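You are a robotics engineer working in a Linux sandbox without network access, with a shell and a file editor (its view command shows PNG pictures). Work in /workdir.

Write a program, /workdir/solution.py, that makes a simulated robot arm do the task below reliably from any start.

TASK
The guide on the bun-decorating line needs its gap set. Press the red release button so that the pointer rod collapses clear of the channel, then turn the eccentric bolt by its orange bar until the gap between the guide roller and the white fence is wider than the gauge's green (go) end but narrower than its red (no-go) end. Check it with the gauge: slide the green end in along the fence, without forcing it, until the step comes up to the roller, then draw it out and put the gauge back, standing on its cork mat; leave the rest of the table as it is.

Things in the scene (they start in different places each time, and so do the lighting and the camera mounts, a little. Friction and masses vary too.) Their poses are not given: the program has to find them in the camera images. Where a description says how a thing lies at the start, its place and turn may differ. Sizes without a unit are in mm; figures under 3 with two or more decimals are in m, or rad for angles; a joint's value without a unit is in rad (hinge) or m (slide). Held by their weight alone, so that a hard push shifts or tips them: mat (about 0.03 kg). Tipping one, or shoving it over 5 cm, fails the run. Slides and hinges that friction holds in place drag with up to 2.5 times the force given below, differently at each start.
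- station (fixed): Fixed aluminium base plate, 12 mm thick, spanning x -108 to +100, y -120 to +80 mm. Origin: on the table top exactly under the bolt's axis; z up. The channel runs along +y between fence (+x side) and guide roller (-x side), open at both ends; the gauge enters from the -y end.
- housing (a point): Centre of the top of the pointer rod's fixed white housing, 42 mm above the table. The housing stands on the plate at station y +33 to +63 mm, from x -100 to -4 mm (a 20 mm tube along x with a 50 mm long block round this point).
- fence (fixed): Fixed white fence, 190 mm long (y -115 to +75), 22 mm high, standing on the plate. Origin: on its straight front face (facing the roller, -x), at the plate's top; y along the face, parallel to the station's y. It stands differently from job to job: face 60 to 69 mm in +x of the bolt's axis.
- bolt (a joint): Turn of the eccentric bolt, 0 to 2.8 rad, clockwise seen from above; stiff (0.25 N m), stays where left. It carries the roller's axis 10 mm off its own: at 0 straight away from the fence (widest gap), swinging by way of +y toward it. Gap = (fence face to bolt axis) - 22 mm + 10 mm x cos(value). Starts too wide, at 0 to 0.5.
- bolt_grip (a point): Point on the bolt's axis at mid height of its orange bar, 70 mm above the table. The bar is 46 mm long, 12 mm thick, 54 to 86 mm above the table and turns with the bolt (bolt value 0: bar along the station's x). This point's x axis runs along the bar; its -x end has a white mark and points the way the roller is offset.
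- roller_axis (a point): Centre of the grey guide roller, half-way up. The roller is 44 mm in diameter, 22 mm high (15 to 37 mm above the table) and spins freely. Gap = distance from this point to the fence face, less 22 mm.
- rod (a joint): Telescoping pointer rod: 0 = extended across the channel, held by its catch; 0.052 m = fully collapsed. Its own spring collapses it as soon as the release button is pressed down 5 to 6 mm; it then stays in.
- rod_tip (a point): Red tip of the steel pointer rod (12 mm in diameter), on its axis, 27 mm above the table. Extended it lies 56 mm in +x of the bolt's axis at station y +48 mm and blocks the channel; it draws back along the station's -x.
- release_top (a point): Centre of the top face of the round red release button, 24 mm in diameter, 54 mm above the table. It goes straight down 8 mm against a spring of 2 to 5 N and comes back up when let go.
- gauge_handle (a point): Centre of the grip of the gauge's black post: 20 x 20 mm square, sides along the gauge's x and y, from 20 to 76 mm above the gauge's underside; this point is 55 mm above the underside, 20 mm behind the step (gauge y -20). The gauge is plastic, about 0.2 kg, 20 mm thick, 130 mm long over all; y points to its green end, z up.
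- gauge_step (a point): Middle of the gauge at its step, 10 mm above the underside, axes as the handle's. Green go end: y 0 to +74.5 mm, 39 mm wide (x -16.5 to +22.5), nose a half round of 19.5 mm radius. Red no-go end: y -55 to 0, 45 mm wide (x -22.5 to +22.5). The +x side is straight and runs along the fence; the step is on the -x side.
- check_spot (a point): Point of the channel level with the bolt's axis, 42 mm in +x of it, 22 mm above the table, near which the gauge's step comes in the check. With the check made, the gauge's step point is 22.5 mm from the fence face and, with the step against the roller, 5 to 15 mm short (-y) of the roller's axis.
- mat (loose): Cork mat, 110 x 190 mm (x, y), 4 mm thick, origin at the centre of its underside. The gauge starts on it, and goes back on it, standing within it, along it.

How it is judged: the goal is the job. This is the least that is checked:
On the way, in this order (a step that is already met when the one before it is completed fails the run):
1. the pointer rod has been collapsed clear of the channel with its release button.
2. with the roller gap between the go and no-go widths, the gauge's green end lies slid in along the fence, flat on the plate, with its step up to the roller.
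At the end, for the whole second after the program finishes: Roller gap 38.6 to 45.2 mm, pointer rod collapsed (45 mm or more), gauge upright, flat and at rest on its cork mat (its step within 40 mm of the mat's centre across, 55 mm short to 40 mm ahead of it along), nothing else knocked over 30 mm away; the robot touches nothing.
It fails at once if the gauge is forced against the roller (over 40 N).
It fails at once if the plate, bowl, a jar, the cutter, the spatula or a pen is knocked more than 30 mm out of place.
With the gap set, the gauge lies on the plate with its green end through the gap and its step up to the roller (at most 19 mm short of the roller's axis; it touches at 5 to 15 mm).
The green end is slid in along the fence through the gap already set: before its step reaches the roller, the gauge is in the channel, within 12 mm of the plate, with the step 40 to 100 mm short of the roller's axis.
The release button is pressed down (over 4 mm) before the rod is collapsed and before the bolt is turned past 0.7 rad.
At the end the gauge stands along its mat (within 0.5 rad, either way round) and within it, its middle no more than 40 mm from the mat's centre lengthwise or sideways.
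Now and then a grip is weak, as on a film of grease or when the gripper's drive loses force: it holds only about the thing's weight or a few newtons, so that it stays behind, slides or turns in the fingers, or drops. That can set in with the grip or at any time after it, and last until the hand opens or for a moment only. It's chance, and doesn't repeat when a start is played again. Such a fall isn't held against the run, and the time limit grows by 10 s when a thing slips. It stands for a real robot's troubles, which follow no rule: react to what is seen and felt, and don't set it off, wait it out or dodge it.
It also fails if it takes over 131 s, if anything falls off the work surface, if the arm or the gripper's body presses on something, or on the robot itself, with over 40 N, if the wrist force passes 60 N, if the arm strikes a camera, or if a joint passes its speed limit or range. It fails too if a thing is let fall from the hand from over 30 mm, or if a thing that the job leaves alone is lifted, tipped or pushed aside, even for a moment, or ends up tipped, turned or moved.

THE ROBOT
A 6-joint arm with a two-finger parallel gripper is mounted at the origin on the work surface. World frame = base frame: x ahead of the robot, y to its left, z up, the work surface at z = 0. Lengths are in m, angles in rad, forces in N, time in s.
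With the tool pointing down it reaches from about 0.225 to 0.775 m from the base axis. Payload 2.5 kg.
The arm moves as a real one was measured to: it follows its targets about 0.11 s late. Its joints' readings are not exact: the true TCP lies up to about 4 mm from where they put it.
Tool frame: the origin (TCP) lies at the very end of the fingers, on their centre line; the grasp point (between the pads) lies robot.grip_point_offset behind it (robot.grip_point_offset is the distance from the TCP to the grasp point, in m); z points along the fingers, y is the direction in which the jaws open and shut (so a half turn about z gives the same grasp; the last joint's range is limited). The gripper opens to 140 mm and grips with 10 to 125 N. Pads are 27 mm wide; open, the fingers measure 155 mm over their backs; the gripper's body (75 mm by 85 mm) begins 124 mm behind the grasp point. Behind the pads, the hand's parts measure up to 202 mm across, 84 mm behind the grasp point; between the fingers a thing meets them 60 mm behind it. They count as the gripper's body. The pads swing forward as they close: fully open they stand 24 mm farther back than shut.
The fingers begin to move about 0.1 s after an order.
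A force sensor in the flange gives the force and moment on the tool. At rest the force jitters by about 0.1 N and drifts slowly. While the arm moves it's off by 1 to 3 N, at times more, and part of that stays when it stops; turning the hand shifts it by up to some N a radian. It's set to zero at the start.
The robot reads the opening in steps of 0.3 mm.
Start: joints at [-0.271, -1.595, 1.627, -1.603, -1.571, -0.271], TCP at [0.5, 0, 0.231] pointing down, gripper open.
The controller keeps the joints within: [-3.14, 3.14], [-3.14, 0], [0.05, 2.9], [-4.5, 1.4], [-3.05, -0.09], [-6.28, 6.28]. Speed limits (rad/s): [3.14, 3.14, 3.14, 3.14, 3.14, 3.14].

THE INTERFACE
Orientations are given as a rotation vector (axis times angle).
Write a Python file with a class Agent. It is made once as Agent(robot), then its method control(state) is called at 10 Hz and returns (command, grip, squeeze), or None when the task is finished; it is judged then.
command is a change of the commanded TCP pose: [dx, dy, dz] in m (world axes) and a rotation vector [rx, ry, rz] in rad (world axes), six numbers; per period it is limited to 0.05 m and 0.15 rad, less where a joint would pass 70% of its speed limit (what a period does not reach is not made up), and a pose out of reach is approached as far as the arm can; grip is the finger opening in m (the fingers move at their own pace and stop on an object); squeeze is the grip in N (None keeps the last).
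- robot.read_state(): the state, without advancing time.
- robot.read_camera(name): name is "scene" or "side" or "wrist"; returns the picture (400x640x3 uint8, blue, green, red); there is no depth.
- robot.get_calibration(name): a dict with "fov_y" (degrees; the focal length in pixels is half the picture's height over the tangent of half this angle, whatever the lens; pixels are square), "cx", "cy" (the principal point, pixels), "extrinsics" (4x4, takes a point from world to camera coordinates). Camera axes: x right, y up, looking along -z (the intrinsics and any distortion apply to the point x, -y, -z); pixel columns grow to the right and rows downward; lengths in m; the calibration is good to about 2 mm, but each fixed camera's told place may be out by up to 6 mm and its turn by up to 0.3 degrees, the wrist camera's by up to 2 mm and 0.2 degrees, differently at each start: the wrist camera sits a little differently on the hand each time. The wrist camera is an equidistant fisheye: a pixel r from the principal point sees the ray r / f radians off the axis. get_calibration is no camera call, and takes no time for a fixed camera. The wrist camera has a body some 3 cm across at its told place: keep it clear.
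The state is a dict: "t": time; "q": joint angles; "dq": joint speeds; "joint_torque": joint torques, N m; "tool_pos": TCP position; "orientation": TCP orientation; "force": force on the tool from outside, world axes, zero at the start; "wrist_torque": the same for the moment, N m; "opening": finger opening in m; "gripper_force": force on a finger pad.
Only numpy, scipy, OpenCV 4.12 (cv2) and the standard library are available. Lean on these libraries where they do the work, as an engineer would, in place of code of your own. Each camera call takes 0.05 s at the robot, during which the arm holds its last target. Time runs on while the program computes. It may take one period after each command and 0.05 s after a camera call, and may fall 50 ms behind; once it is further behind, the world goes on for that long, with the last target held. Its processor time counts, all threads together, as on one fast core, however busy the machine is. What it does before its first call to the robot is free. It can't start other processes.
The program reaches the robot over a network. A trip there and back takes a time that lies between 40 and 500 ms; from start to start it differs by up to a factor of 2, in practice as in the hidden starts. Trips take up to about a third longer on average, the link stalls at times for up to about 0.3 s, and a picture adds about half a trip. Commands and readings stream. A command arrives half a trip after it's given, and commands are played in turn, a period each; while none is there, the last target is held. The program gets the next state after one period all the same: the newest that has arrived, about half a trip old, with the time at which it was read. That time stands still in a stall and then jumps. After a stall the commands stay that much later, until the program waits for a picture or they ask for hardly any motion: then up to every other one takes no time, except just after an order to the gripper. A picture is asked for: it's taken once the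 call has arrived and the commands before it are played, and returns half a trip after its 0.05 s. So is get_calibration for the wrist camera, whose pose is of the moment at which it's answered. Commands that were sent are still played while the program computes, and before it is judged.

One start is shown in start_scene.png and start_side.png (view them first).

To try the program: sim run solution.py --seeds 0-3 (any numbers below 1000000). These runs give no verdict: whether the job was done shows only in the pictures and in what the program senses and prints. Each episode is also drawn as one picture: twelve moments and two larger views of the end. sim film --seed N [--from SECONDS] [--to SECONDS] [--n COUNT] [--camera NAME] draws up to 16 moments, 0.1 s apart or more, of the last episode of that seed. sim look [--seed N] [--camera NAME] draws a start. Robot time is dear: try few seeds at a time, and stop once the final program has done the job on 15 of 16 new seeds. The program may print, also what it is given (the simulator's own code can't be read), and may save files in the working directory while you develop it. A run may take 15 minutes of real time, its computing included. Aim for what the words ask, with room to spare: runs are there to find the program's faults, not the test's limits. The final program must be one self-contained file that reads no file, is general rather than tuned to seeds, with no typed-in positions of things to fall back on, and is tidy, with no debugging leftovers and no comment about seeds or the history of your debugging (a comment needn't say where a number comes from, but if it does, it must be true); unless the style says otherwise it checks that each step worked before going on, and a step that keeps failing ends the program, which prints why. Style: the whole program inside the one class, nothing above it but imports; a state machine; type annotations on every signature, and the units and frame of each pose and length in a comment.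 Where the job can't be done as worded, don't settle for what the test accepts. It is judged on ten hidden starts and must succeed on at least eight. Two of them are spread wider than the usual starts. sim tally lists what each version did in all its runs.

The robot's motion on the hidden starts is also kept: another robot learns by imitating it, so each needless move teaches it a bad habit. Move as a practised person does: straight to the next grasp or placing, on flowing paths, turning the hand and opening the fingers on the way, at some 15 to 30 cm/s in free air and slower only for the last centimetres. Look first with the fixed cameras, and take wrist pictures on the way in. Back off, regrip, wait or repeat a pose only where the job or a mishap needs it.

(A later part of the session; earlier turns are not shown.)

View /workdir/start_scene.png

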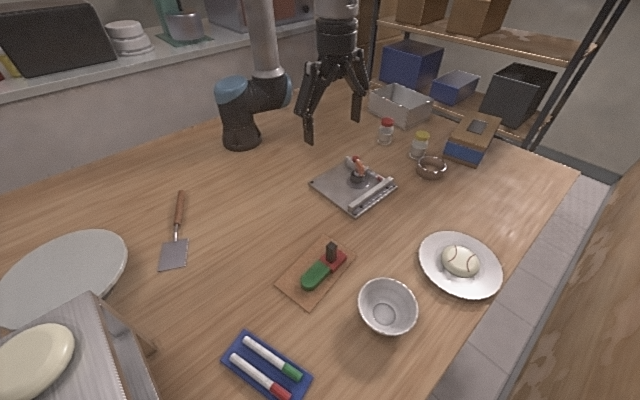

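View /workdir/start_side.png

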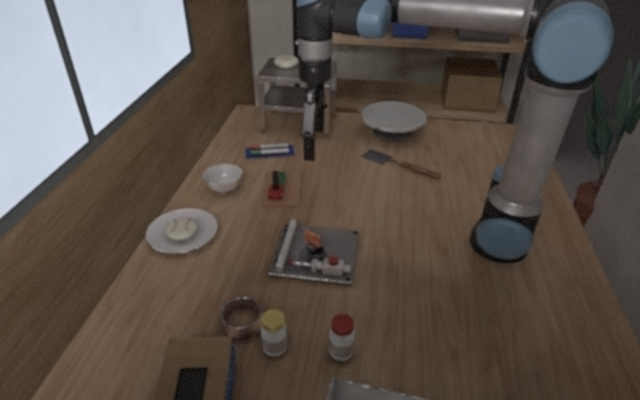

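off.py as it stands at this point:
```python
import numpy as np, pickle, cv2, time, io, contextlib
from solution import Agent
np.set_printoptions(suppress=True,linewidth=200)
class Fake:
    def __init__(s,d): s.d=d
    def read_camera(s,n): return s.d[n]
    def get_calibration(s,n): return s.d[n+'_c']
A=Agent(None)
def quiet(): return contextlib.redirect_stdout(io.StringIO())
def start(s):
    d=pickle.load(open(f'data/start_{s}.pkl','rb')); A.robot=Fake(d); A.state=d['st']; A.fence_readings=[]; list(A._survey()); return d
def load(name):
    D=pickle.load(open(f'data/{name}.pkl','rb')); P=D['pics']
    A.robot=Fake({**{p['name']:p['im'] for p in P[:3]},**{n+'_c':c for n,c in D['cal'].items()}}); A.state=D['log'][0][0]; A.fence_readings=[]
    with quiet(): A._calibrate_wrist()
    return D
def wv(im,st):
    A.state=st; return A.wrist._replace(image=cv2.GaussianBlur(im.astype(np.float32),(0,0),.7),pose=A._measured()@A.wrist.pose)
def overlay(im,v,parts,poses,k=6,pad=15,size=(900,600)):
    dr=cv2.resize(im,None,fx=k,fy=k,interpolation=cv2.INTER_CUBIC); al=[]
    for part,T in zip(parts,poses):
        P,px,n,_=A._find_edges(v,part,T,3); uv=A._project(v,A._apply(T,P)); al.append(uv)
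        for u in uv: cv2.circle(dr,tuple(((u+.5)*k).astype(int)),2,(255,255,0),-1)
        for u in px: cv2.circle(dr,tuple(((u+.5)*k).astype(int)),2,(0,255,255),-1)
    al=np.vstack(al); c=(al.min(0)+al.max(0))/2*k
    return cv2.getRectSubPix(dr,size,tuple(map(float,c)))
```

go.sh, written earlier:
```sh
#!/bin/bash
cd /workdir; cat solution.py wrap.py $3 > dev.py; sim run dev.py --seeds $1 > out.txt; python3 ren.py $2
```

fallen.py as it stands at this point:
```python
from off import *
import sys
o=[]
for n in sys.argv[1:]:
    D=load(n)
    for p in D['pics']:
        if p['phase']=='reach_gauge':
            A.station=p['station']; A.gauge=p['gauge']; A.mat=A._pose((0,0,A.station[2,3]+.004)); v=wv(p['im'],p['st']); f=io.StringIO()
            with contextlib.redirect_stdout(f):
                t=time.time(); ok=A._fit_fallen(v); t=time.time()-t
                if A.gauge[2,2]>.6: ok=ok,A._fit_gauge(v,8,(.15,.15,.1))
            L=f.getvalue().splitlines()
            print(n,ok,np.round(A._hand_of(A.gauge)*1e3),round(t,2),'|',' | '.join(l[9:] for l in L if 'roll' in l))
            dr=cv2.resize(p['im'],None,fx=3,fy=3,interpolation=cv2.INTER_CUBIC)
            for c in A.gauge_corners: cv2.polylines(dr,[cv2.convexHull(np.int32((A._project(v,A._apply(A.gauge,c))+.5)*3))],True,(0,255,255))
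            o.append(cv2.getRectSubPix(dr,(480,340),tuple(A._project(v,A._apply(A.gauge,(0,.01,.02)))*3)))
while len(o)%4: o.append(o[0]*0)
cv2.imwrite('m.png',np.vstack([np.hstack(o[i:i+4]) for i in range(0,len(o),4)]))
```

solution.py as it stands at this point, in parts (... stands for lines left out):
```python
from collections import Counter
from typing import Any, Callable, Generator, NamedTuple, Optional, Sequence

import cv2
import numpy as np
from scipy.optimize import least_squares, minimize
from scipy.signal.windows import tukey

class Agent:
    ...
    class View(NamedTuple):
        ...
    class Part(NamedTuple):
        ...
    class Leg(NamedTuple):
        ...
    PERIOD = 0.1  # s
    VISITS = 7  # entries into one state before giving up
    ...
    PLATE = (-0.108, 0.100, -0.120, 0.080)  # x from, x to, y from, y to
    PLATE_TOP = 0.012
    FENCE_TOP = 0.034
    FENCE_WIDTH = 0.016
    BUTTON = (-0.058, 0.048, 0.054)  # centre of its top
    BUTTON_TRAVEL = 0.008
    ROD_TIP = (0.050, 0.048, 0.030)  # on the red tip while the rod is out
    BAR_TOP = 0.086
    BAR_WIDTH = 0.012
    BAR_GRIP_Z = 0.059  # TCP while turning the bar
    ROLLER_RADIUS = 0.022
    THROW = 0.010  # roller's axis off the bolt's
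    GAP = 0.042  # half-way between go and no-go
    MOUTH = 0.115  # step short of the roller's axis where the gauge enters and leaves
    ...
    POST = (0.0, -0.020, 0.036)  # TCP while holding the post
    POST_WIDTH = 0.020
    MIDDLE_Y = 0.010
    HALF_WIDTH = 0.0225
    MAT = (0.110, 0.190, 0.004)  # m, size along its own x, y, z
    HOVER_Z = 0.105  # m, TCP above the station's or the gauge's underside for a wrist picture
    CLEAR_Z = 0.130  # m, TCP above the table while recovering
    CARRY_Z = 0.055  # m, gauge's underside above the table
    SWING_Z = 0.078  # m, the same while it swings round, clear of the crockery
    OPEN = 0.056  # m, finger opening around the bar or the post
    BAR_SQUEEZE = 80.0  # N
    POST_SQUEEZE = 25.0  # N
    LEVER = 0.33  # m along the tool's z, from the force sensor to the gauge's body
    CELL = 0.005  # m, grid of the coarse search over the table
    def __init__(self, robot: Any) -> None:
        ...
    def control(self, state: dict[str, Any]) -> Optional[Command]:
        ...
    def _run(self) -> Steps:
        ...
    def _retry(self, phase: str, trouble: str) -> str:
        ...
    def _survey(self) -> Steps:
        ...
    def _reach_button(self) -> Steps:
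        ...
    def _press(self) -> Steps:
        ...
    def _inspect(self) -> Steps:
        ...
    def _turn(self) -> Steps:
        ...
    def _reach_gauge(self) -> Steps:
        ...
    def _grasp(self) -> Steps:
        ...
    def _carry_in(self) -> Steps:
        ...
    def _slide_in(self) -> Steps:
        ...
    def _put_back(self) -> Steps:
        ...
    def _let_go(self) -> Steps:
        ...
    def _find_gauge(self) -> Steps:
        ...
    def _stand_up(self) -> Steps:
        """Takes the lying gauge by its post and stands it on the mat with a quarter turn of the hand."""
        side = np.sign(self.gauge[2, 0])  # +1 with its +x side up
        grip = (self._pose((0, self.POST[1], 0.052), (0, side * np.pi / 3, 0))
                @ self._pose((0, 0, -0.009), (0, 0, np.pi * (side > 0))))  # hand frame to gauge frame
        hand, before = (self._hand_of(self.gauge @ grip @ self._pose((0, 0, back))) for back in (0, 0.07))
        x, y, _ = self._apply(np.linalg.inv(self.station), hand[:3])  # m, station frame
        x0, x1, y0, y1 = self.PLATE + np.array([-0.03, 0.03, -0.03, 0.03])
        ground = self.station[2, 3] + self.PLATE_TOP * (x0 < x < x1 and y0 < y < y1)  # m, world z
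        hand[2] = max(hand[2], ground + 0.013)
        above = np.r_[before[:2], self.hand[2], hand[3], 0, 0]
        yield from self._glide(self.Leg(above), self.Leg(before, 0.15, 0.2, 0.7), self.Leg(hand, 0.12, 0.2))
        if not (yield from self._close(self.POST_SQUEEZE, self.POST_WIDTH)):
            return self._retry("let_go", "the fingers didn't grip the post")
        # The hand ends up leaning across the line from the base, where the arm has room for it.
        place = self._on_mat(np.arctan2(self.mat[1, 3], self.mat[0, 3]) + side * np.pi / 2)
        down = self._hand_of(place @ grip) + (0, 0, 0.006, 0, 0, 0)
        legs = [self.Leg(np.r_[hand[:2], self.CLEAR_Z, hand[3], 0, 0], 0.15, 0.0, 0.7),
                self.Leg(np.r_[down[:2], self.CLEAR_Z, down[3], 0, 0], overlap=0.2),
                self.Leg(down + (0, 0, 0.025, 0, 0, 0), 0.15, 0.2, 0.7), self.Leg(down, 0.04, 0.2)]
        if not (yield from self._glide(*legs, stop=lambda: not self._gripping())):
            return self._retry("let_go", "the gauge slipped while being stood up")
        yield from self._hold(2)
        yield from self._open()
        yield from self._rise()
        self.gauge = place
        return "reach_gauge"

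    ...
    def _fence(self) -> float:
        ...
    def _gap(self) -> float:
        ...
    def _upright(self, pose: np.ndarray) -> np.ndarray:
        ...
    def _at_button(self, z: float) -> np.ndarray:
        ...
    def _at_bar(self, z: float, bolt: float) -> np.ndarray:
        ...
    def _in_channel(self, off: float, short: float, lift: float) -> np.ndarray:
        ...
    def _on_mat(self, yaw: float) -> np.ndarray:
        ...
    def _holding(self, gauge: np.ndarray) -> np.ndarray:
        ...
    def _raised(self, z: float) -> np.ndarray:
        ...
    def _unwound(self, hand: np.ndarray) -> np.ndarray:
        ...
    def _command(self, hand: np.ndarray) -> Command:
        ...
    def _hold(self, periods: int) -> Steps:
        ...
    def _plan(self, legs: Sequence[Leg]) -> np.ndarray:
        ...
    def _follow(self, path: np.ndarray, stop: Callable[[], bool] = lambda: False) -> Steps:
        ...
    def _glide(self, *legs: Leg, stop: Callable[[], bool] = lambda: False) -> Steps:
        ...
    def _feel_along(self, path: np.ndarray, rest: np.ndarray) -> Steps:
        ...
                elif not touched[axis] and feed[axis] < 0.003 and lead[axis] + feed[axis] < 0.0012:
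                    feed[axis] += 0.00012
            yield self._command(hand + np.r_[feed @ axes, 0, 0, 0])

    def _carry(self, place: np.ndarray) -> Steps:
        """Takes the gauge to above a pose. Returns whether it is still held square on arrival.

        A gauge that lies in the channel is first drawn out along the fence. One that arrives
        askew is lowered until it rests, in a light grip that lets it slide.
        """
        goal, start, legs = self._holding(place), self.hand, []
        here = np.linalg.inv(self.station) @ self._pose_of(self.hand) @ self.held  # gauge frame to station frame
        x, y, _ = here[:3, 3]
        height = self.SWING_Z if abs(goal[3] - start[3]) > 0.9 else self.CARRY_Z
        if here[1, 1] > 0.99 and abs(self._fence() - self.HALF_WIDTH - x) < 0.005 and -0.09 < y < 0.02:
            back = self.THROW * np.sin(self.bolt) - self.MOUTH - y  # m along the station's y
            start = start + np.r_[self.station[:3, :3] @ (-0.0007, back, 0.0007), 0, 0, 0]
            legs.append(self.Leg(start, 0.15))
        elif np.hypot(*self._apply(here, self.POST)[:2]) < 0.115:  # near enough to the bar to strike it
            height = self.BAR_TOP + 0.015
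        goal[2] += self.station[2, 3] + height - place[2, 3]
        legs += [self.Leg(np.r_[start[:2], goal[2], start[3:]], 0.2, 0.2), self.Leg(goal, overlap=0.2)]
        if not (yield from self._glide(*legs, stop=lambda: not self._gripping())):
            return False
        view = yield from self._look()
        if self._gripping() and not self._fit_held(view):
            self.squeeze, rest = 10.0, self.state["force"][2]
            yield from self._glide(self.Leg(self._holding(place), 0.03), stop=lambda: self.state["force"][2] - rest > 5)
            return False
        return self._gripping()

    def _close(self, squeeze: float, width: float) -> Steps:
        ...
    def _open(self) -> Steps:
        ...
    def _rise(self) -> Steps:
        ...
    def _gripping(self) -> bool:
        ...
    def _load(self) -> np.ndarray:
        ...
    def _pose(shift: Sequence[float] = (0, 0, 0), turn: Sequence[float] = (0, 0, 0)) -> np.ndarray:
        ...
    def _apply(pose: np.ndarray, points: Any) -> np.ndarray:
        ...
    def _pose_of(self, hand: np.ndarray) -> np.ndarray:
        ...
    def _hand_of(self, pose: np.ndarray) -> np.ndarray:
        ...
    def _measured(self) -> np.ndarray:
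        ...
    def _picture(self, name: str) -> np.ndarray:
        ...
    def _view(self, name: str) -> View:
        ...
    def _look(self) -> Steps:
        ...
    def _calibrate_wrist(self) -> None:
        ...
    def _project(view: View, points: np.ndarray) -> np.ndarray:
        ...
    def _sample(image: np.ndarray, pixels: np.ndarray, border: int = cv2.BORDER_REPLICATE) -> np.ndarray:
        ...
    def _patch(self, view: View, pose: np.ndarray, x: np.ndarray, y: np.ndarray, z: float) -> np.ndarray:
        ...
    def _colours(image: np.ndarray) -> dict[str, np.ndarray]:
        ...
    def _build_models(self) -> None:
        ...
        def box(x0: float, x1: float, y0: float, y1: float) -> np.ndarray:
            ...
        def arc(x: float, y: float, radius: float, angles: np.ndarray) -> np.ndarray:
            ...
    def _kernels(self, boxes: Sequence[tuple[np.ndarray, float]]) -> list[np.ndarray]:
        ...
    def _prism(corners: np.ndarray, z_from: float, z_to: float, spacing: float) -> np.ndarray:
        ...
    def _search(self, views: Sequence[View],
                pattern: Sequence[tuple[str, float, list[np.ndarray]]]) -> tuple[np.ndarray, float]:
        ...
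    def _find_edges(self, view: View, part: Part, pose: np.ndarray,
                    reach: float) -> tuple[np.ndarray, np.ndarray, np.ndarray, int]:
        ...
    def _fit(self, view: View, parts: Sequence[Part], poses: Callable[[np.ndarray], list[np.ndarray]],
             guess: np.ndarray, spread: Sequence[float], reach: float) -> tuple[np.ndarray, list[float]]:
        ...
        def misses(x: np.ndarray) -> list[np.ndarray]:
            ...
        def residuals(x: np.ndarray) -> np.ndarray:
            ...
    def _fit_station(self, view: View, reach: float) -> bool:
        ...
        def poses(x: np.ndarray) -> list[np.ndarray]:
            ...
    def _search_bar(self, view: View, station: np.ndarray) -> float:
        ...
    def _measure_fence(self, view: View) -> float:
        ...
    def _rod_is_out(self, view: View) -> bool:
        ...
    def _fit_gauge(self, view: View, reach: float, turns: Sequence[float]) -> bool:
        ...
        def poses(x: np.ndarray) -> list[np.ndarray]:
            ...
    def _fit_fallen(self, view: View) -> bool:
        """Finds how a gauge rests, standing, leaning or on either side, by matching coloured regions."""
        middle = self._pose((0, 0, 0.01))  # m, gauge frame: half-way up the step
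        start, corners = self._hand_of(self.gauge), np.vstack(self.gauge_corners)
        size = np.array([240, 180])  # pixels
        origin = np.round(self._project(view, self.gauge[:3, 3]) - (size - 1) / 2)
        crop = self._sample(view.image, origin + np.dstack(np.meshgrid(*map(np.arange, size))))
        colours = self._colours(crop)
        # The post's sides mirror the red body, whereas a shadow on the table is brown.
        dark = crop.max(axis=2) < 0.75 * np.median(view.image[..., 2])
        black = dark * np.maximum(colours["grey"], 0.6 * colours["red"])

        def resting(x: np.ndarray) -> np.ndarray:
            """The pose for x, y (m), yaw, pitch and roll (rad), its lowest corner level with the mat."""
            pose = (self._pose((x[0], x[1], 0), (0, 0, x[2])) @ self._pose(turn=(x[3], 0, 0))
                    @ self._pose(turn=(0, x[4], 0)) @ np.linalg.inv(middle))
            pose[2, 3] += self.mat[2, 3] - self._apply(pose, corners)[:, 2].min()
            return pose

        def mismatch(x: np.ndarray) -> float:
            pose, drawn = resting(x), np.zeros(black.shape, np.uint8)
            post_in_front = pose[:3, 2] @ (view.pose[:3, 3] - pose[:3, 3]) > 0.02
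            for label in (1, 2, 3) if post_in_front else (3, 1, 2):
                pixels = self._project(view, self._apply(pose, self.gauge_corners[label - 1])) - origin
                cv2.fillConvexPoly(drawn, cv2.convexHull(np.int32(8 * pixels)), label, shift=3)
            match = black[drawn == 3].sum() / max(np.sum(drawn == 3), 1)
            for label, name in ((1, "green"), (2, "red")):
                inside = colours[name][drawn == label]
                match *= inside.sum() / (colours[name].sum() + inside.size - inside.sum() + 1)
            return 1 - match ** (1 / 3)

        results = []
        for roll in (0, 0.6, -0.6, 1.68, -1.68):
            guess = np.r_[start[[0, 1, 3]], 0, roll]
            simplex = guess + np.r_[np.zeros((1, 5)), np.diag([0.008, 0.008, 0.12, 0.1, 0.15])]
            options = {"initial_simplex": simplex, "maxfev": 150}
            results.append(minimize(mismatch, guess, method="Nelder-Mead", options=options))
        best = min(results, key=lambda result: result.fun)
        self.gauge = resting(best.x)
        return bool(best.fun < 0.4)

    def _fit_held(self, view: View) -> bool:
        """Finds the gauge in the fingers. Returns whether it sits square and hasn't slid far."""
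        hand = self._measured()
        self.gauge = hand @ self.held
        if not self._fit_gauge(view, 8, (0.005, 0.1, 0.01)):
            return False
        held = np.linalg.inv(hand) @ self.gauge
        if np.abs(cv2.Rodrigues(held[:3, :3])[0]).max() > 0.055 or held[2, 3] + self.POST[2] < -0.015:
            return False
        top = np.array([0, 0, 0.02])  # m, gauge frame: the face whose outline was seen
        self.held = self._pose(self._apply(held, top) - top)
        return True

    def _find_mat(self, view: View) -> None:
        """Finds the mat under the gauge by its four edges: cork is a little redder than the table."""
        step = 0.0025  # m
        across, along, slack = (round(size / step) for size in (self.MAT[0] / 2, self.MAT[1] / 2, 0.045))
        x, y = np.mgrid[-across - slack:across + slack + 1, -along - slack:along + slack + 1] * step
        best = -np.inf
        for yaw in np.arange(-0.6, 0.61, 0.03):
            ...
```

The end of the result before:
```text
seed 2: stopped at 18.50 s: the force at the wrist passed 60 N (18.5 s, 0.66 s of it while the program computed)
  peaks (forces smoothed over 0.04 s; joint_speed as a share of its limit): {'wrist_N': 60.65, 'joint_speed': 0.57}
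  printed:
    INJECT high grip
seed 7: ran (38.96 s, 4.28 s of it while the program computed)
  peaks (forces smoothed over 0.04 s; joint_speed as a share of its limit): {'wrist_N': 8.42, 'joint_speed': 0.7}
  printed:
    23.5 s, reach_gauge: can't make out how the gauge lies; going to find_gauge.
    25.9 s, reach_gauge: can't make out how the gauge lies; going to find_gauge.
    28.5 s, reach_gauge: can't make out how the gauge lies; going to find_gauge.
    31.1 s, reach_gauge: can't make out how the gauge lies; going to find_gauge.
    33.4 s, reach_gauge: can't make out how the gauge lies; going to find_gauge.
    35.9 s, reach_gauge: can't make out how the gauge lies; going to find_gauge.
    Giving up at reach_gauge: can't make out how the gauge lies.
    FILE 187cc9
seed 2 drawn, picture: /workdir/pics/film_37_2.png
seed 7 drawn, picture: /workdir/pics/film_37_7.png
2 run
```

```bash
cd /workdir; sim film --seed 2 --from 17 --to 18.5 --n 8 --camera wrist; python3 fallen.py g_7 | cut -c1-200 | head -3
```

View /workdir/m.png

```text
picture: /workdir/pics/part_2_2.png
g_7 (True, True) [ 511. -242.    2. -110.   15.   20.] 0.31 | 
g_7 (False, True) [  537.  -183.     8. -1115.   390.   332.] 0.29 | 
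g_7 (False, True) [  537.  -182.     3. -1121.   363.   289.] 0.36 |
```

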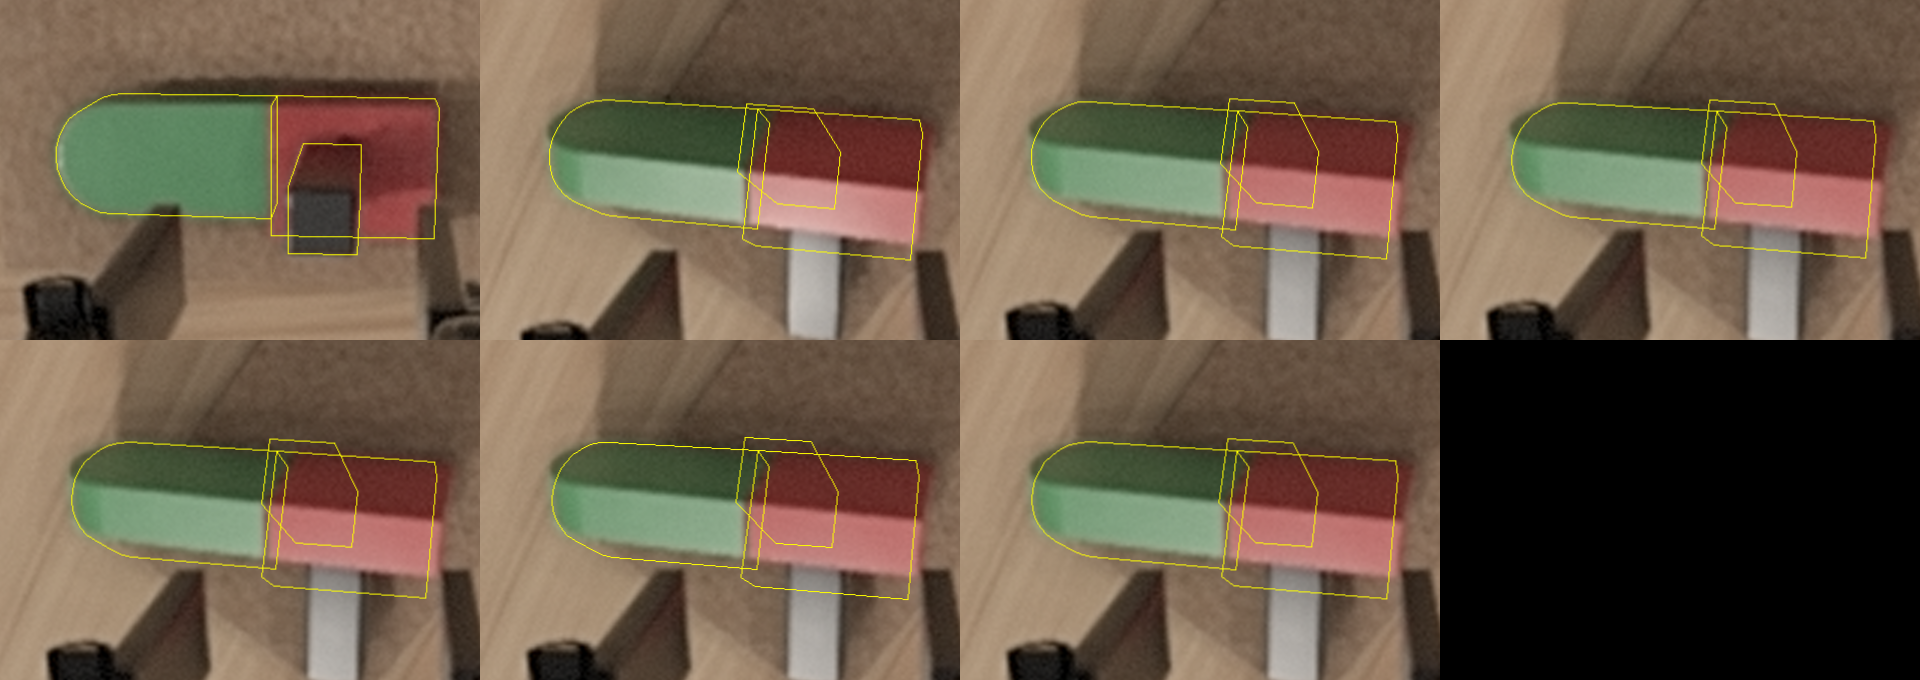

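View /workdir/pics/part_2_2.png

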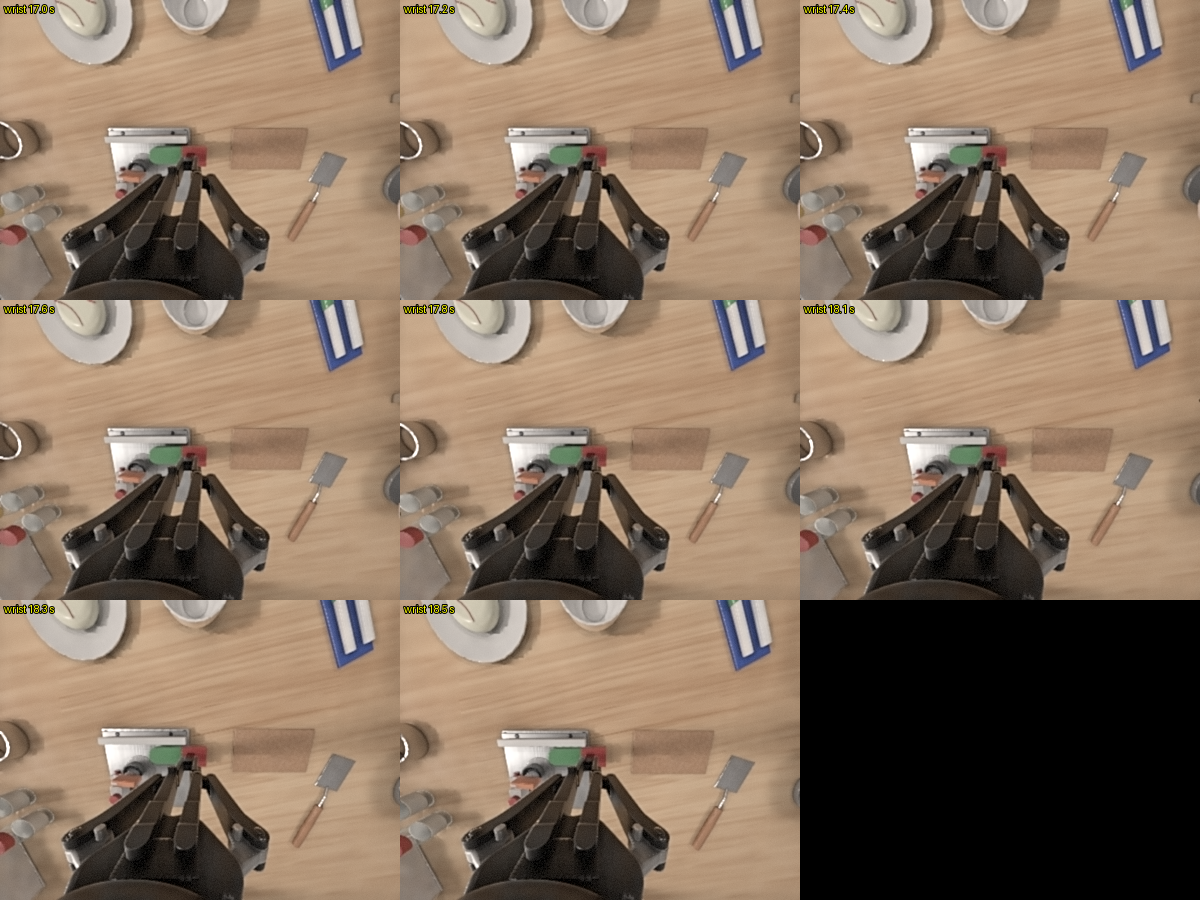

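```bash
cd /workdir; python3 - <<'E'
s=open('solution.py').read()
def rep(a,b):
    global s
    assert s.count(a)==1,(a,s.count(a)); s=s.replace(a,b)
rep('''        # The post's sides mirror the red body, whereas a shadow on the table is brown.
        dark = crop.max(axis=2) < 0.75 * np.median(view.image[..., 2])
        black = dark * np.maximum(colours["grey"], 0.6 * colours["red"])
''','''        # The post is black, or pale with glare, or mirrors the red body; a shadow on the table is brown.
        dark = crop.max(axis=2) < 0.75 * np.median(view.image[..., 2])
        black = np.maximum(np.where(dark, 1.0, 0.75) * colours["grey"], 0.5 * dark * colours["red"])
''')
rep('''        A gauge that lies in the channel is first drawn out along the fence. One that arrives
        askew is lowered until it rests, in a light grip that lets it slide.
''','''        A gauge that lies in the channel is first drawn out along the fence. One that arrives
        askew is set down.
''')
rep('''            self.squeeze, rest = 10.0, self.state["force"][2]
            yield from self._glide(self.Leg(self._holding(place), 0.03), stop=lambda: self.state["force"][2] - rest > 5)
            return False
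        return self._gripping()
''','''            clearance = self._apply(self.gauge, np.vstack(self.gauge_corners))[:, 2].min() - place[2, 3]  # m
            yield from self._glide(self.Leg(self._raised(self.hand[2] - max(clearance - 0.004, 0)), 0.1))
            yield from self._feel_down(place[2, 3] + self.POST[2])
            return False
        return self._gripping()

    def _feel_down(self, lowest: float) -> Steps:
        """Lowers the hand until the gauge rests, at most to `lowest` (m, world z).

        The command never leads the late readings by enough to press hard.
        """
        yield from self._hold(7)
        rest = self.state["force"][2]
        for _ in range(200):
            if self.state["force"][2] - rest > 4 or self.hand[2] <= lowest or not self._gripping():
                break
            yield self._command(self._raised(max(self.hand[2] - 0.0004, self.state["tool_pos"][2] - 0.0012)))
''')
rep('''        down = self._hand_of(place @ grip) + (0, 0, 0.006, 0, 0, 0)
''','''        down = self._hand_of(place @ grip)
''')
rep("self.Leg(down + (0, 0, 0.025, 0, 0, 0), 0.15, 0.2, 0.7), self.Leg(down, 0.04, 0.2)]","self.Leg(down + (0, 0, 0.03, 0, 0, 0), 0.15, 0.2, 0.7),\n                self.Leg(down + (0, 0, 0.01, 0, 0, 0), 0.08, 0.2)]")
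rep('''stood up")
        yield from self._hold(2)
''','''stood up")
        yield from self._feel_down(down[2])
''')
a=s.index("    def _fit_held"); b=s.index("        held = np.linalg.inv(hand) @ self.gauge")
s=s[:a]+'''    def _fit_held(self, view: View) -> bool:
        """Finds the gauge in the fingers. Returns whether it sits square and hasn't slid far.

        If it can't be found, it is taken to hang as low as the fingers could hold it.
        """
        hand, pivot = self._measured(), self._pose((0, 0, 0.02))  # m, hand frame: between the pads
        for roll, slide in product((0, 0.25, -0.25, 0.5, -0.5), (0, 0.01, 0.02, 0.03)):  # rad, m
            turned = pivot @ self._pose(turn=(0, roll, 0)) @ np.linalg.inv(pivot)
            self.gauge = hand @ turned @ self._pose((0, 0, -slide)) @ self.held
            if self._fit_gauge(view, 8, (0.005, 0.1, 0.01)):
                break
        else:
            self.gauge = hand @ self._pose((0, 0, -0.04)) @ self.held
            return False
'''+s[b:]
rep("from typing import","from itertools import product\nfrom typing import")
open('solution.py','w').write(s)
E
sed -i "s/ok=A._fit_fallen(v);/ok=A._fit_fallen(v); ok=(ok,LAST[:]); LAST.clear();/; s/^o=\[\]/o=[]\nimport solution; LAST=[]; _m=solution.minimize\ndef mm(*a,**k):\n    r=_m(*a,**k); LAST.append(f'{r.x[4]:.1f}:{1-r.fun:.2f}'); return r\nsolution.minimize=mm/" fallen.py
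python3 fallen.py g_7 e_3 e_7 e_1 d_2 d_4 d_5 f_2 f_7| cut -c1-200
python3 - <<'E'
# how the in-hand fit copes with a wrong belief about the grip (equivalent to a slide or roll)
from off import *
for n in ('c_4','c_5','c_6','e_1'):
    D=load(n)
    for p in [p for p in D['pics'] if p['phase']=='carry_in'][-1:]:
        v=wv(p['im'],p['st']); out=[]
        for dz in (0,.004,.007,.011,.016,.024,.033):
          for roll in (0,.15):
            A.held=A._pose((0,0,dz))@A._pose(turn=(0,roll,0))@A._pose(-np.array(A.POST)); t=time.time(); ok=A._fit_held(v)
            out.append(f"{int(ok)}:{((np.linalg.inv(A._measured())@A.gauge)[2,3]+.036)*1e3:.1f}")
        print(n,*out)
E
```

View /workdir/m.png

```text
g_7 ((True, ['0.1:0.76', '0.0:0.76', '0.0:0.76', '1.4:0.34', '-1.7:0.60']), True) [ 511. -242.    2. -111.   15.   20.] 0.3 | 
g_7 (True, ['-0.3:0.61', '0.4:0.51', '-0.9:0.66', '1.4:0.40', '-1.7:0.76']) [  546.  -205.    27. -1099. -1545.  -739.] 0.34 | 
g_7 (True, ['-0.4:0.61', '0.3:0.49', '-0.7:0.62', '1.5:0.41', '-1.8:0.80']) [  546.  -204.    27. -1096. -1574.  -772.] 0.28 | 
g_7 (True, ['-0.4:0.60', '0.3:0.50', '-0.9:0.63', '1.5:0.42', '-1.8:0.80']) [  545.  -205.    27. -1088. -1600.  -746.] 0.33 | 
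g_7 (True, ['-0.4:0.61', '0.3:0.50', '-1.0:0.67', '1.5:0.42', '-1.7:0.80']) [  545.  -204.    27. -1134. -1572.  -729.] 0.34 | 
g_7 (True, ['-0.5:0.60', '0.3:0.50', '-1.0:0.67', '1.5:0.42', '-1.8:0.80']) [  545.  -204.    27. -1102. -1589.  -765.] 0.34 | 
g_7 (True, ['-0.4:0.60', '0.2:0.50', '-1.0:0.67', '1.4:0.41', '-1.7:0.79']) [  546.  -204.    27. -1118. -1541.  -752.] 0.33 | 
e_3 ((True, ['0.1:0.77', '0.1:0.76', '0.1:0.77', '1.5:0.23', '-1.7:0.58']), True) [ 488. -266.    5.  154.    5.   19.] 0.31 | 
e_3 (True, ['1.8:0.82', '1.8:0.78', '-0.8:0.15', '1.8:0.87', '-1.3:0.16']) [  517.  -220.    31. -2079.  1592.  -888.] 0.29 | 
e_3 ((True, ['0.0:0.77', '0.0:0.77', '0.0:0.76', '0.1:0.74', '-1.6:0.52']), True) [  481.  -258.     3. -1966.    25.    -5.] 0.34 | 
e_7 ((True, ['0.0:0.77', '0.0:0.76', '0.0:0.77', '1.5:0.33', '-1.8:0.62']), True) [ 511. -242.    3. -110.   14.   23.] 0.37 | 
e_7 (True, ['-0.4:0.61', '0.3:0.38', '-0.6:0.62', '1.7:0.37', '-1.6:0.83']) [  541.  -200.    24. -1094. -1396.  -704.] 0.33 | 
e_7 (True, ['-0.4:0.60', '0.3:0.39', '-0.7:0.64', '1.8:0.37', '-1.6:0.83']) [  541.  -200.    24. -1090. -1404.  -697.] 0.32 | 
e_7 (True, ['-0.4:0.62', '0.3:0.38', '-0.6:0.63', '1.7:0.37', '-1.6:0.83']) [  541.  -200.    24. -1088. -1401.  -697.] 0.26 | 
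e_7 ((True, ['0.0:0.79', '0.0:0.79', '0.0:0.79', '0.1:0.71', '-1.8:0.57']), True) [ 533. -232.    3. 1158.   -7.    9.] 0.27 | 
e_1 ((True, ['0.0:0.72', '0.0:0.72', '0.0:0.70', '1.2:0.43', '-1.6:0.47']), True) [  382.  -359.     4. -3037.     8.   -16.] 0.34 | 
e_1 ((True, ['0.1:0.70', '0.0:0.70', '0.1:0.70', '2.5:0.63', '-1.7:0.53']), True) [  567.  -184.    -2. -1757.    17.   -10.] 0.36 | 
d_2 ((True, ['0.1:0.75', '0.1:0.74', '0.1:0.74', '1.6:0.24', '-1.7:0.61']), True) [ 470. -226.    2. -170.   16.   16.] 0.33 | 
d_2 ((True, ['0.1:0.74', '0.1:0.74', '0.1:0.72', '0.1:0.69', '-2.4:0.67']), True) [ 505.  -36.    7. -216.  174.  -16.] 0.3 | 
d_4 ((True, ['0.1:0.75', '0.0:0.74', '0.1:0.75', '0.1:0.71', '-1.7:0.56']), True) [ 458. -120.    3.  -50.   13.   20.] 0.35 | 
d_4 ((True, ['0.1:0.74', '0.0:0.73', '-0.5:0.59', '1.5:0.32', '-1.8:0.59']), True) [ 525.   32.    8. -108.  154.  -11.] 0.34 | 
d_5 ((True, ['0.1:0.73', '0.1:0.74', '0.1:0.74', '1.5:0.25', '-1.6:0.59']), True) [ 453. -198.    2.  -57.   13.   16.] 0.31 | 
d_5 ((True, ['-0.1:0.80', '1.0:0.68', '-0.6:0.84', '1.3:0.64', '-1.9:0.79']), True) [ 451.  155.   14.  -83. -120. -658.] 0.34 | 
f_2 ((True, ['0.1:0.74', '0.1:0.74', '0.1:0.74', '0.1:0.68', '-1.7:0.59']), True) [ 470. -226.    2. -170.   16.   16.] 0.32 | 
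f_2 ((True, ['0.1:0.73', '0.1:0.74', '0.1:0.73', '1.5:0.25', '-1.7:0.57']), True) [ 491.  -99.    2. -250.  -19.   22.] 0.33 | 
f_7 ((True, ['0.0:0.76', '0.0:0.76', '0.0:0.73', '1.5:0.34', '-1.7:0.60']), True) [ 511. -242.    2. -111.   17.   19.] 0.33 | 
f_7 ((True, ['0.0:0.76', '0.0:0.76', '-0.3:0.67', '1.1:0.46', '-1.8:0.63']), True) [ 557. -228.    2. -928.   24.   14.] 0.33 | 
c_4 1:-1.7 1:-1.8 1:-1.8 1:-1.9 1:-1.7 1:-1.8 1:-1.8 1:-1.7 1:-1.7 1:-1.7 1:-1.7 1:-1.8 1:-1.8 1:-1.8
c_5 1:-1.7 1:-1.7 1:-1.7 1:-1.6 1:-1.7 1:-1.7 1:-1.7 1:-1.6 1:-1.5 1:-1.7 1:-1.4 1:-1.7 1:-1.7 1:-1.7
c_6 1:-0.9 1:-0.9 1:-0.8 1:-0.9 1:-0.9 1:-0.9 1:-0.9 1:-0.9 1:-0.5 1:-0.8 0:-0.5 1:-0.9 0:-0.4 1:-0.8
e_1 1:1.3 1:1.2 1:1.1 1:1.1 1:1.1 1:1.2 1:1.2 1:1.2 1:1.3 1:1.3 1:1.4 1:1.2 1:1.3 1:1.3
```

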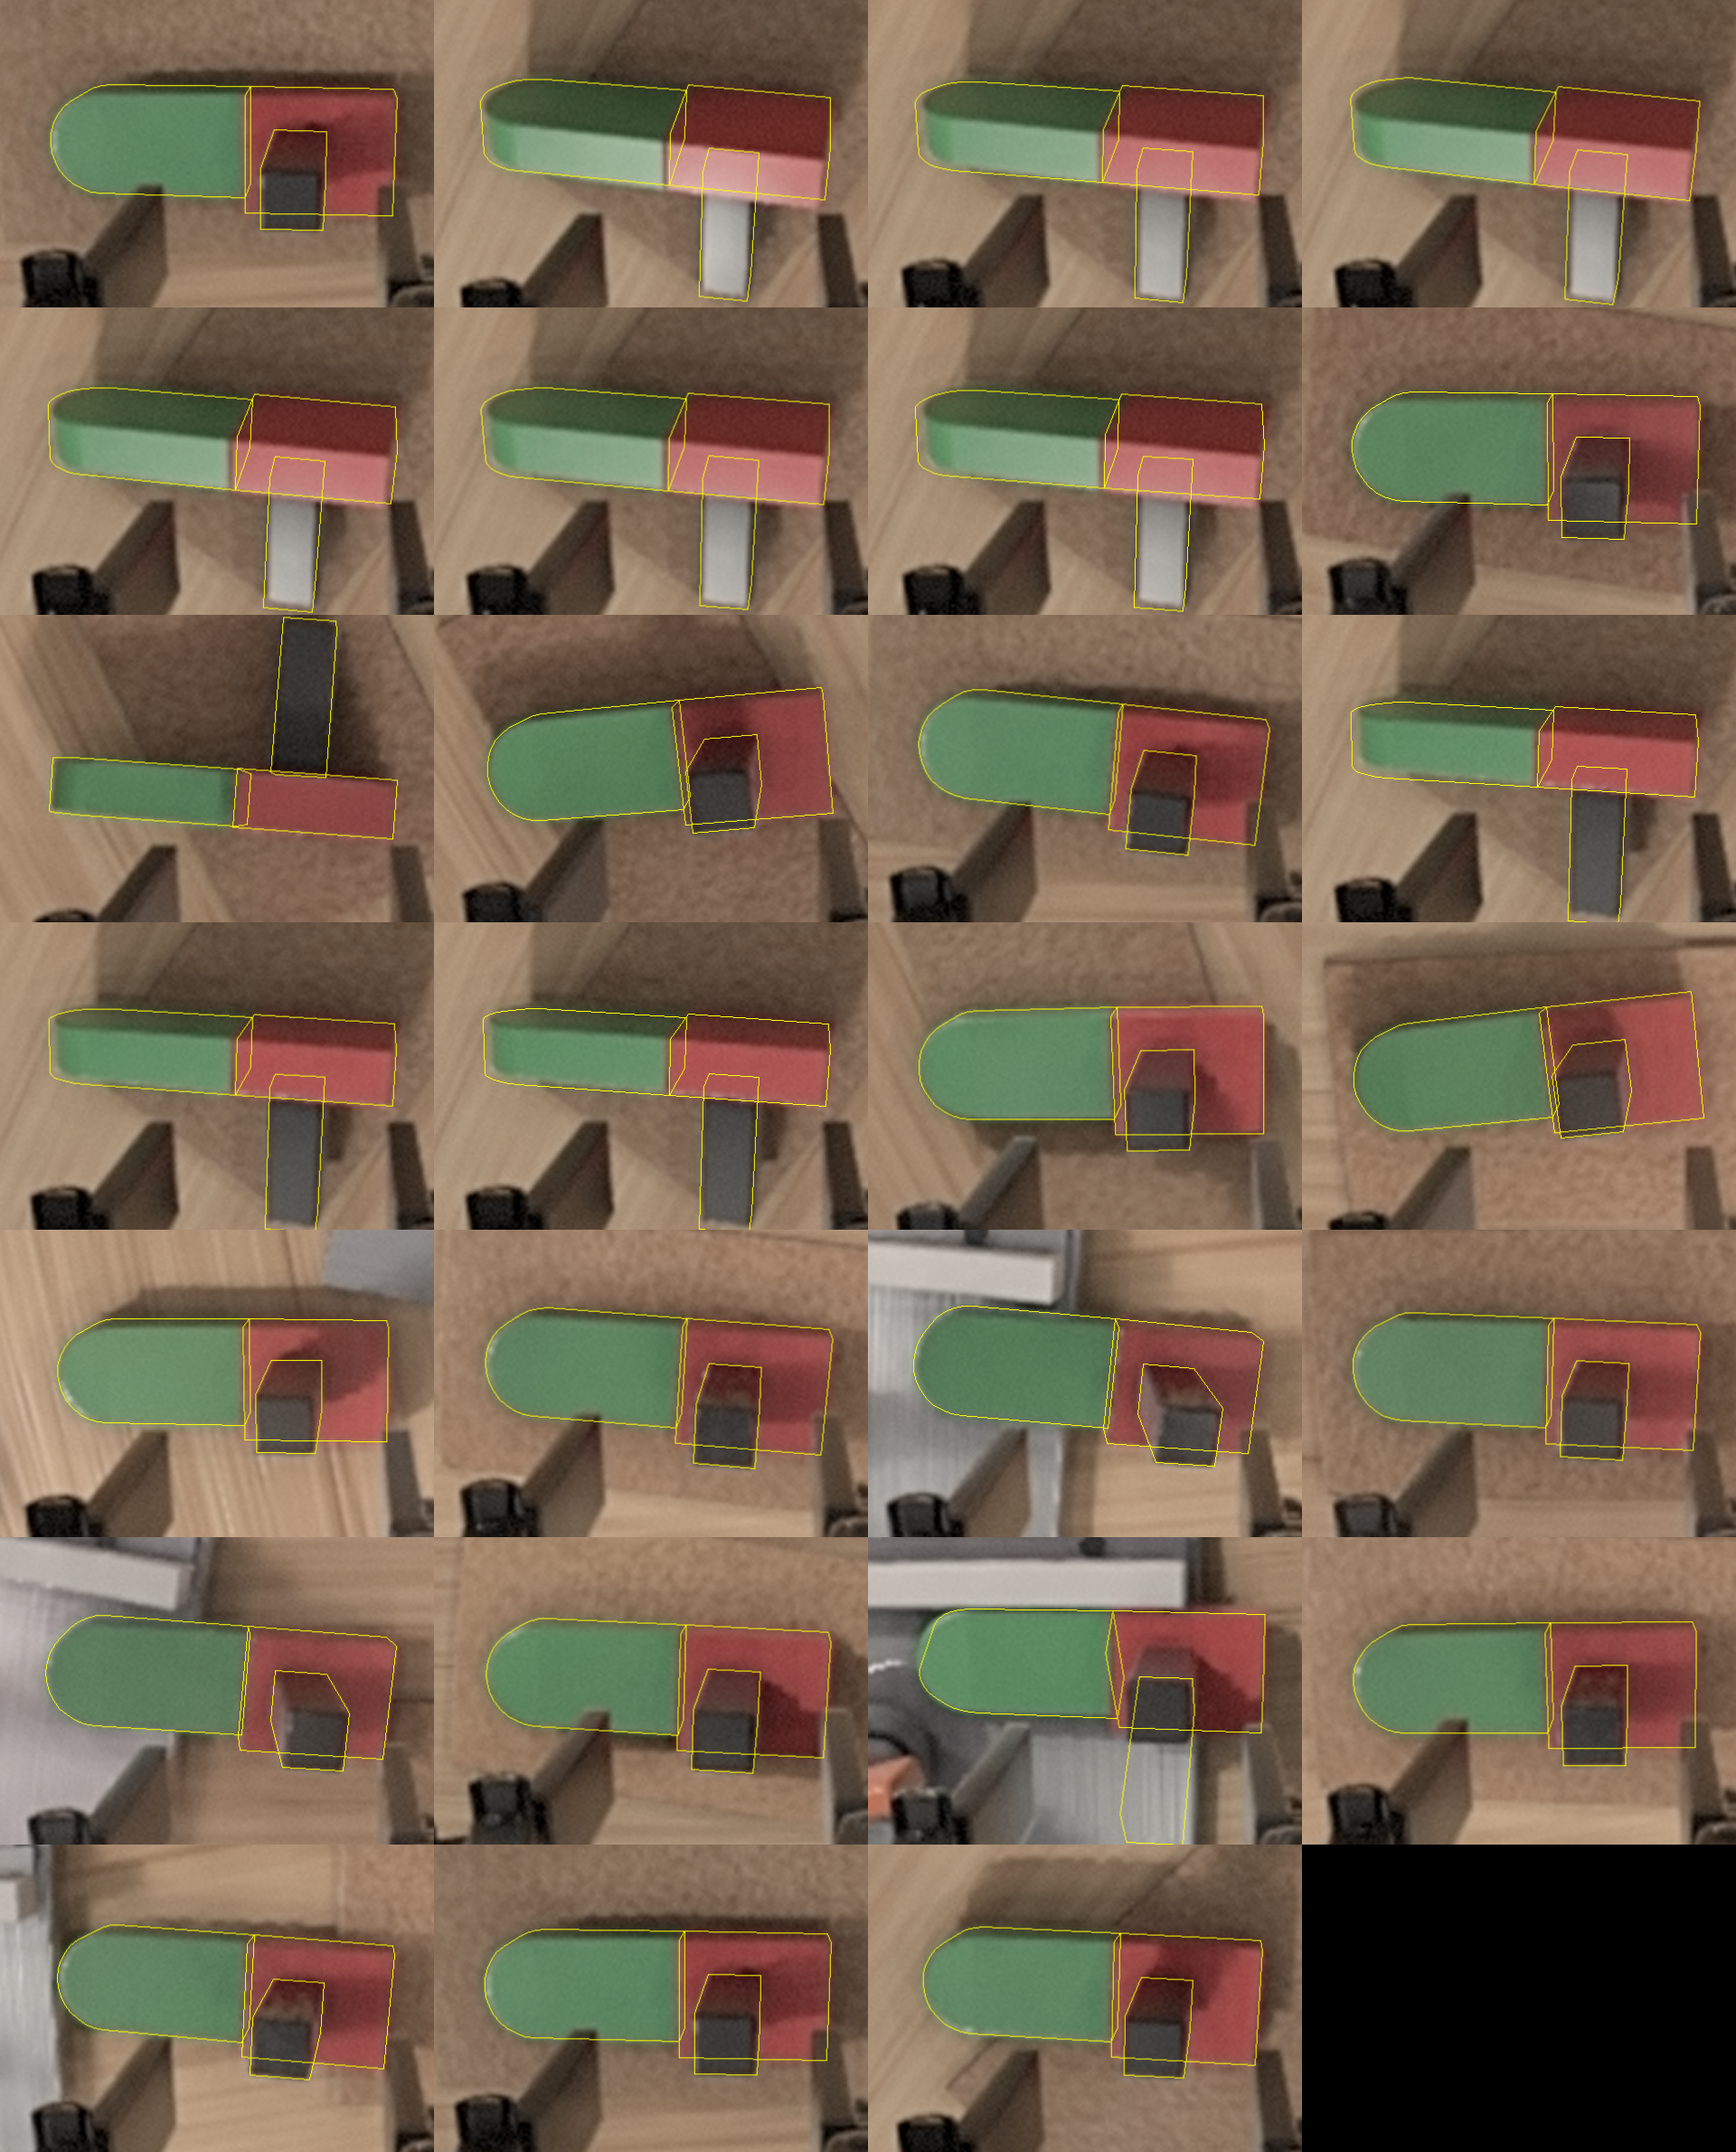

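```bash
cd /workdir; python3 - <<'E'
s=open('solution.py').read()
def rep(a,b):
    global s
    assert s.count(a)==1,(a,s.count(a)); s=s.replace(a,b)
rep('''            match = black[drawn == 3].sum() / max(np.sum(drawn == 3), 1)
''','''            post = np.uint8(drawn == 3)
            around = cv2.dilate(post, np.ones((9, 9), np.uint8)) - post  # the grey plate must not pass for the post
            match = max(cv2.mean(black, post)[0] - 0.8 * cv2.mean(black * (drawn == 0), around)[0], 0)
''')
rep("black = np.maximum(np.where(dark, 1.0, 0.75) * colours","black = np.maximum(np.where(dark, 1.0, 0.7) * colours")
open('solution.py','w').write(s)
E
python3 fallen.py g_7 e_3 e_7 e_1 d_2 d_4 d_5 f_2 f_7 c_6 b_0| cut -c1-200
```

```text
g_7 ((True, ['0.0:0.75', '0.0:0.75', '0.0:0.75', '1.4:0.28', '-1.8:0.57']), True) [ 511. -242.    2. -111.   15.   19.] 0.42 | 
g_7 (True, ['-0.4:0.58', '0.4:0.51', '-0.5:0.58', '1.3:0.39', '-1.7:0.71']) [  546.  -205.    27. -1035. -1539.  -761.] 0.43 | 
g_7 (True, ['-0.3:0.55', '0.3:0.49', '-0.5:0.58', '1.2:0.41', '-1.7:0.75']) [  546.  -205.    27. -1000. -1545.  -777.] 0.42 | 
g_7 (True, ['-0.4:0.58', '0.3:0.50', '-0.5:0.58', '1.4:0.39', '-1.8:0.75']) [  546.  -204.    27. -1012. -1570.  -778.] 0.42 | 
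g_7 (True, ['-0.4:0.57', '0.3:0.50', '-0.5:0.58', '1.3:0.41', '-1.7:0.75']) [  545.  -204.    27. -1079. -1576.  -745.] 0.45 | 
g_7 (True, ['-0.4:0.58', '0.3:0.50', '-0.5:0.58', '1.2:0.41', '-1.7:0.75']) [  545.  -204.    27. -1077. -1581.  -746.] 0.44 | 
g_7 (True, ['-0.4:0.58', '0.2:0.50', '-0.6:0.58', '1.3:0.40', '-1.8:0.75']) [  545.  -204.    27. -1019. -1576.  -767.] 0.44 | 
e_3 ((True, ['0.0:0.76', '0.0:0.76', '0.0:0.76', '0.2:0.55', '-1.8:0.54']), True) [ 488. -266.    4.  156.    5.   19.] 0.39 | 
e_3 (True, ['0.3:0.47', '1.0:0.58', '-0.8:0.08', '1.8:0.86', '-1.7:0.06']) [  517.  -220.    32. -2113.  1604.  -902.] 0.46 | 
e_3 ((True, ['0.0:0.76', '0.0:0.76', '-0.0:0.71', '0.0:0.76', '-1.7:0.50']), True) [  481.  -258.     3. -1967.    24.    -5.] 0.45 | 
e_7 ((True, ['0.0:0.76', '0.2:0.68', '0.0:0.76', '1.4:0.26', '-1.8:0.59']), True) [ 511. -242.    3. -111.   14.   24.] 0.43 | 
e_7 (True, ['-0.7:0.61', '0.3:0.39', '-0.6:0.61', '1.6:0.34', '-1.6:0.79']) [  542.  -200.    24. -1099. -1391.  -697.] 0.45 | 
e_7 (True, ['-0.4:0.59', '0.3:0.39', '-1.2:0.71', '1.6:0.34', '-1.6:0.79']) [  541.  -200.    24. -1052. -1381.  -717.] 0.45 | 
e_7 (True, ['-1.2:0.72', '0.3:0.38', '-1.4:0.72', '1.6:0.34', '-1.5:0.79']) [  541.  -201.    24. -1059. -1381.  -696.] 0.47 | 
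e_7 ((True, ['0.0:0.78', '-0.0:0.78', '-0.0:0.71', '-0.1:0.48', '-1.8:0.55']), True) [ 533. -232.    4. 1158.   -7.    9.] 0.42 | 
e_1 ((True, ['0.0:0.71', '0.0:0.71', '0.0:0.71', '0.9:0.39', '-1.7:0.46']), True) [  382.  -359.     3. -3038.     8.   -15.] 0.45 | 
e_1 ((True, ['0.0:0.69', '0.0:0.69', '0.0:0.69', '0.3:0.47', '-1.7:0.50']), True) [  567.  -184.    -3. -1758.    17.   -11.] 0.47 | 
d_2 ((True, ['0.0:0.74', '0.0:0.68', '0.0:0.74', '1.5:0.23', '-1.7:0.57']), True) [ 470. -226.    2. -170.   16.   17.] 0.48 | 
d_2 ((True, ['0.0:0.71', '0.0:0.71', '0.0:0.71', '1.3:0.23', '-2.5:0.67']), True) [ 505.  -36.    7. -217.  174.  -15.] 0.44 | 
d_4 ((True, ['0.0:0.74', '0.0:0.74', '0.0:0.74', '0.0:0.73', '-1.7:0.53']), True) [ 458. -120.    3.  -50.   12.   21.] 0.45 | 
d_4 ((True, ['0.1:0.73', '0.1:0.70', '0.0:0.73', '0.2:0.40', '-1.9:0.57']), True) [ 525.   32.    7. -108.  154.  -11.] 0.45 | 
d_5 ((True, ['0.1:0.73', '0.1:0.73', '0.1:0.73', '1.6:0.18', '-1.7:0.54']), True) [ 453. -198.    2.  -57.   12.   16.] 0.38 | 
d_5 ((True, ['-0.0:0.73', '1.0:0.60', '-0.5:0.72', '1.3:0.58', '-1.9:0.66']), True) [ 447.  156.   12. -106.    6.   16.] 0.38 | 
f_2 ((True, ['0.1:0.72', '0.2:0.71', '0.0:0.71', '1.5:0.24', '-1.7:0.56']), True) [ 470. -226.    2. -170.   16.   16.] 0.43 | 
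f_2 ((True, ['0.1:0.71', '0.2:0.69', '0.0:0.71', '1.5:0.22', '-1.7:0.52']), True) [ 491.  -99.    2. -251.  -20.   22.] 0.47 | 
f_7 ((True, ['0.0:0.75', '0.0:0.75', '0.0:0.75', '1.4:0.27', '-1.8:0.57']), True) [ 511. -242.    2. -111.   16.   20.] 0.45 | 
f_7 ((True, ['0.0:0.75', '0.0:0.74', '0.0:0.75', '0.0:0.74', '-1.7:0.59']), True) [ 557. -228.    3. -928.   23.   14.] 0.49 | 
c_6 ((True, ['0.0:0.75', '0.0:0.72', '0.0:0.74', '1.6:0.24', '-1.7:0.57']), True) [ 432. -189.    3.  296.   10.   24.] 0.42 | 
c_6 ((True, ['0.0:0.75', '0.2:0.70', '0.0:0.76', '0.0:0.76', '-1.7:0.56']), True) [ 432. -189.    3.  309.   11.   26.] 0.45 | 
c_6 ((True, ['0.0:0.75', '0.0:0.75', '0.1:0.72', '1.4:0.24', '-1.7:0.59']), True) [ 432. -189.    3.  309.    7.   29.] 0.49 | 
b_0 ((True, ['0.0:0.72', '0.0:0.73', '0.0:0.73', '0.0:0.69', '-1.7:0.54']), True) [  480.  -118.     3. -3683.    -2.    -6.] 0.41 | 
b_0 ((True, ['0.0:0.75', '0.0:0.75', '0.0:0.69', '0.0:0.75', '-1.8:0.52']), True) [  480.  -118.     4. -3682.     0.    -5.] 0.44 |
```

```bash
cd /workdir; python3 - <<'E'
s=open('solution.py').read()
def rep(a,b):
    global s
    assert s.count(a)==1,(a,s.count(a)); s=s.replace(a,b)
rep('''        best = min(results, key=lambda result: result.fun)
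''','''        # Rolls at which it rests unpropped are the likelier.
        best = min(results, key=lambda result: result.fun + 0.12 * np.abs(abs(result.x[4]) - (0, 1.57, 1.79)).min())
''')
rep("np.abs(abs(result.x[4]) - (0, 1.57, 1.79)).min())","np.abs(abs(result.x[4]) - stable).min())")
rep("        # Rolls at which it rests unpropped are the likelier.\n","        stable = np.array([0, 1.57, 1.79])  # rad; the rolls at which it rests unpropped are the likelier\n")
open('solution.py','w').write(s)
E
./go.sh 2,7 g inj_now.py
```

```text
seed 2: ran (39.03 s, 1.43 s of it while the program computed)
  peaks (forces smoothed over 0.04 s; joint_speed as a share of its limit): {'wrist_N': 14.7, 'joint_speed': 0.57}
  printed:
    INJECT high grip
    20.5 s, carry_in: the gauge slipped on the way to the channel; going to let_go.
    INJECT slightly high grip
    The green end goes through; the step stops 10.3 mm short of the roller's axis.
    Done: gap set to 42.0 mm and checked, gauge back on its mat.
    FILE 02da9d
seed 7: ran (60.78 s, 1.53 s of it while the program computed)
  peaks (forces smoothed over 0.04 s; joint_speed as a share of its limit): {'wrist_N': 7.93, 'joint_speed': 0.7}
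  printed:
    23.3 s, reach_gauge: the gauge lies on its side; going to stand_up.
    The green end goes through; the step stops 9.9 mm short of the roller's axis.
    Done: gap set to 42.1 mm and checked, gauge back on its mat.
    FILE 187cc9
seed 2 drawn, picture: /workdir/pics/film_39_2.png
seed 7 drawn, picture: /workdir/pics/film_39_7.png
2 run
```

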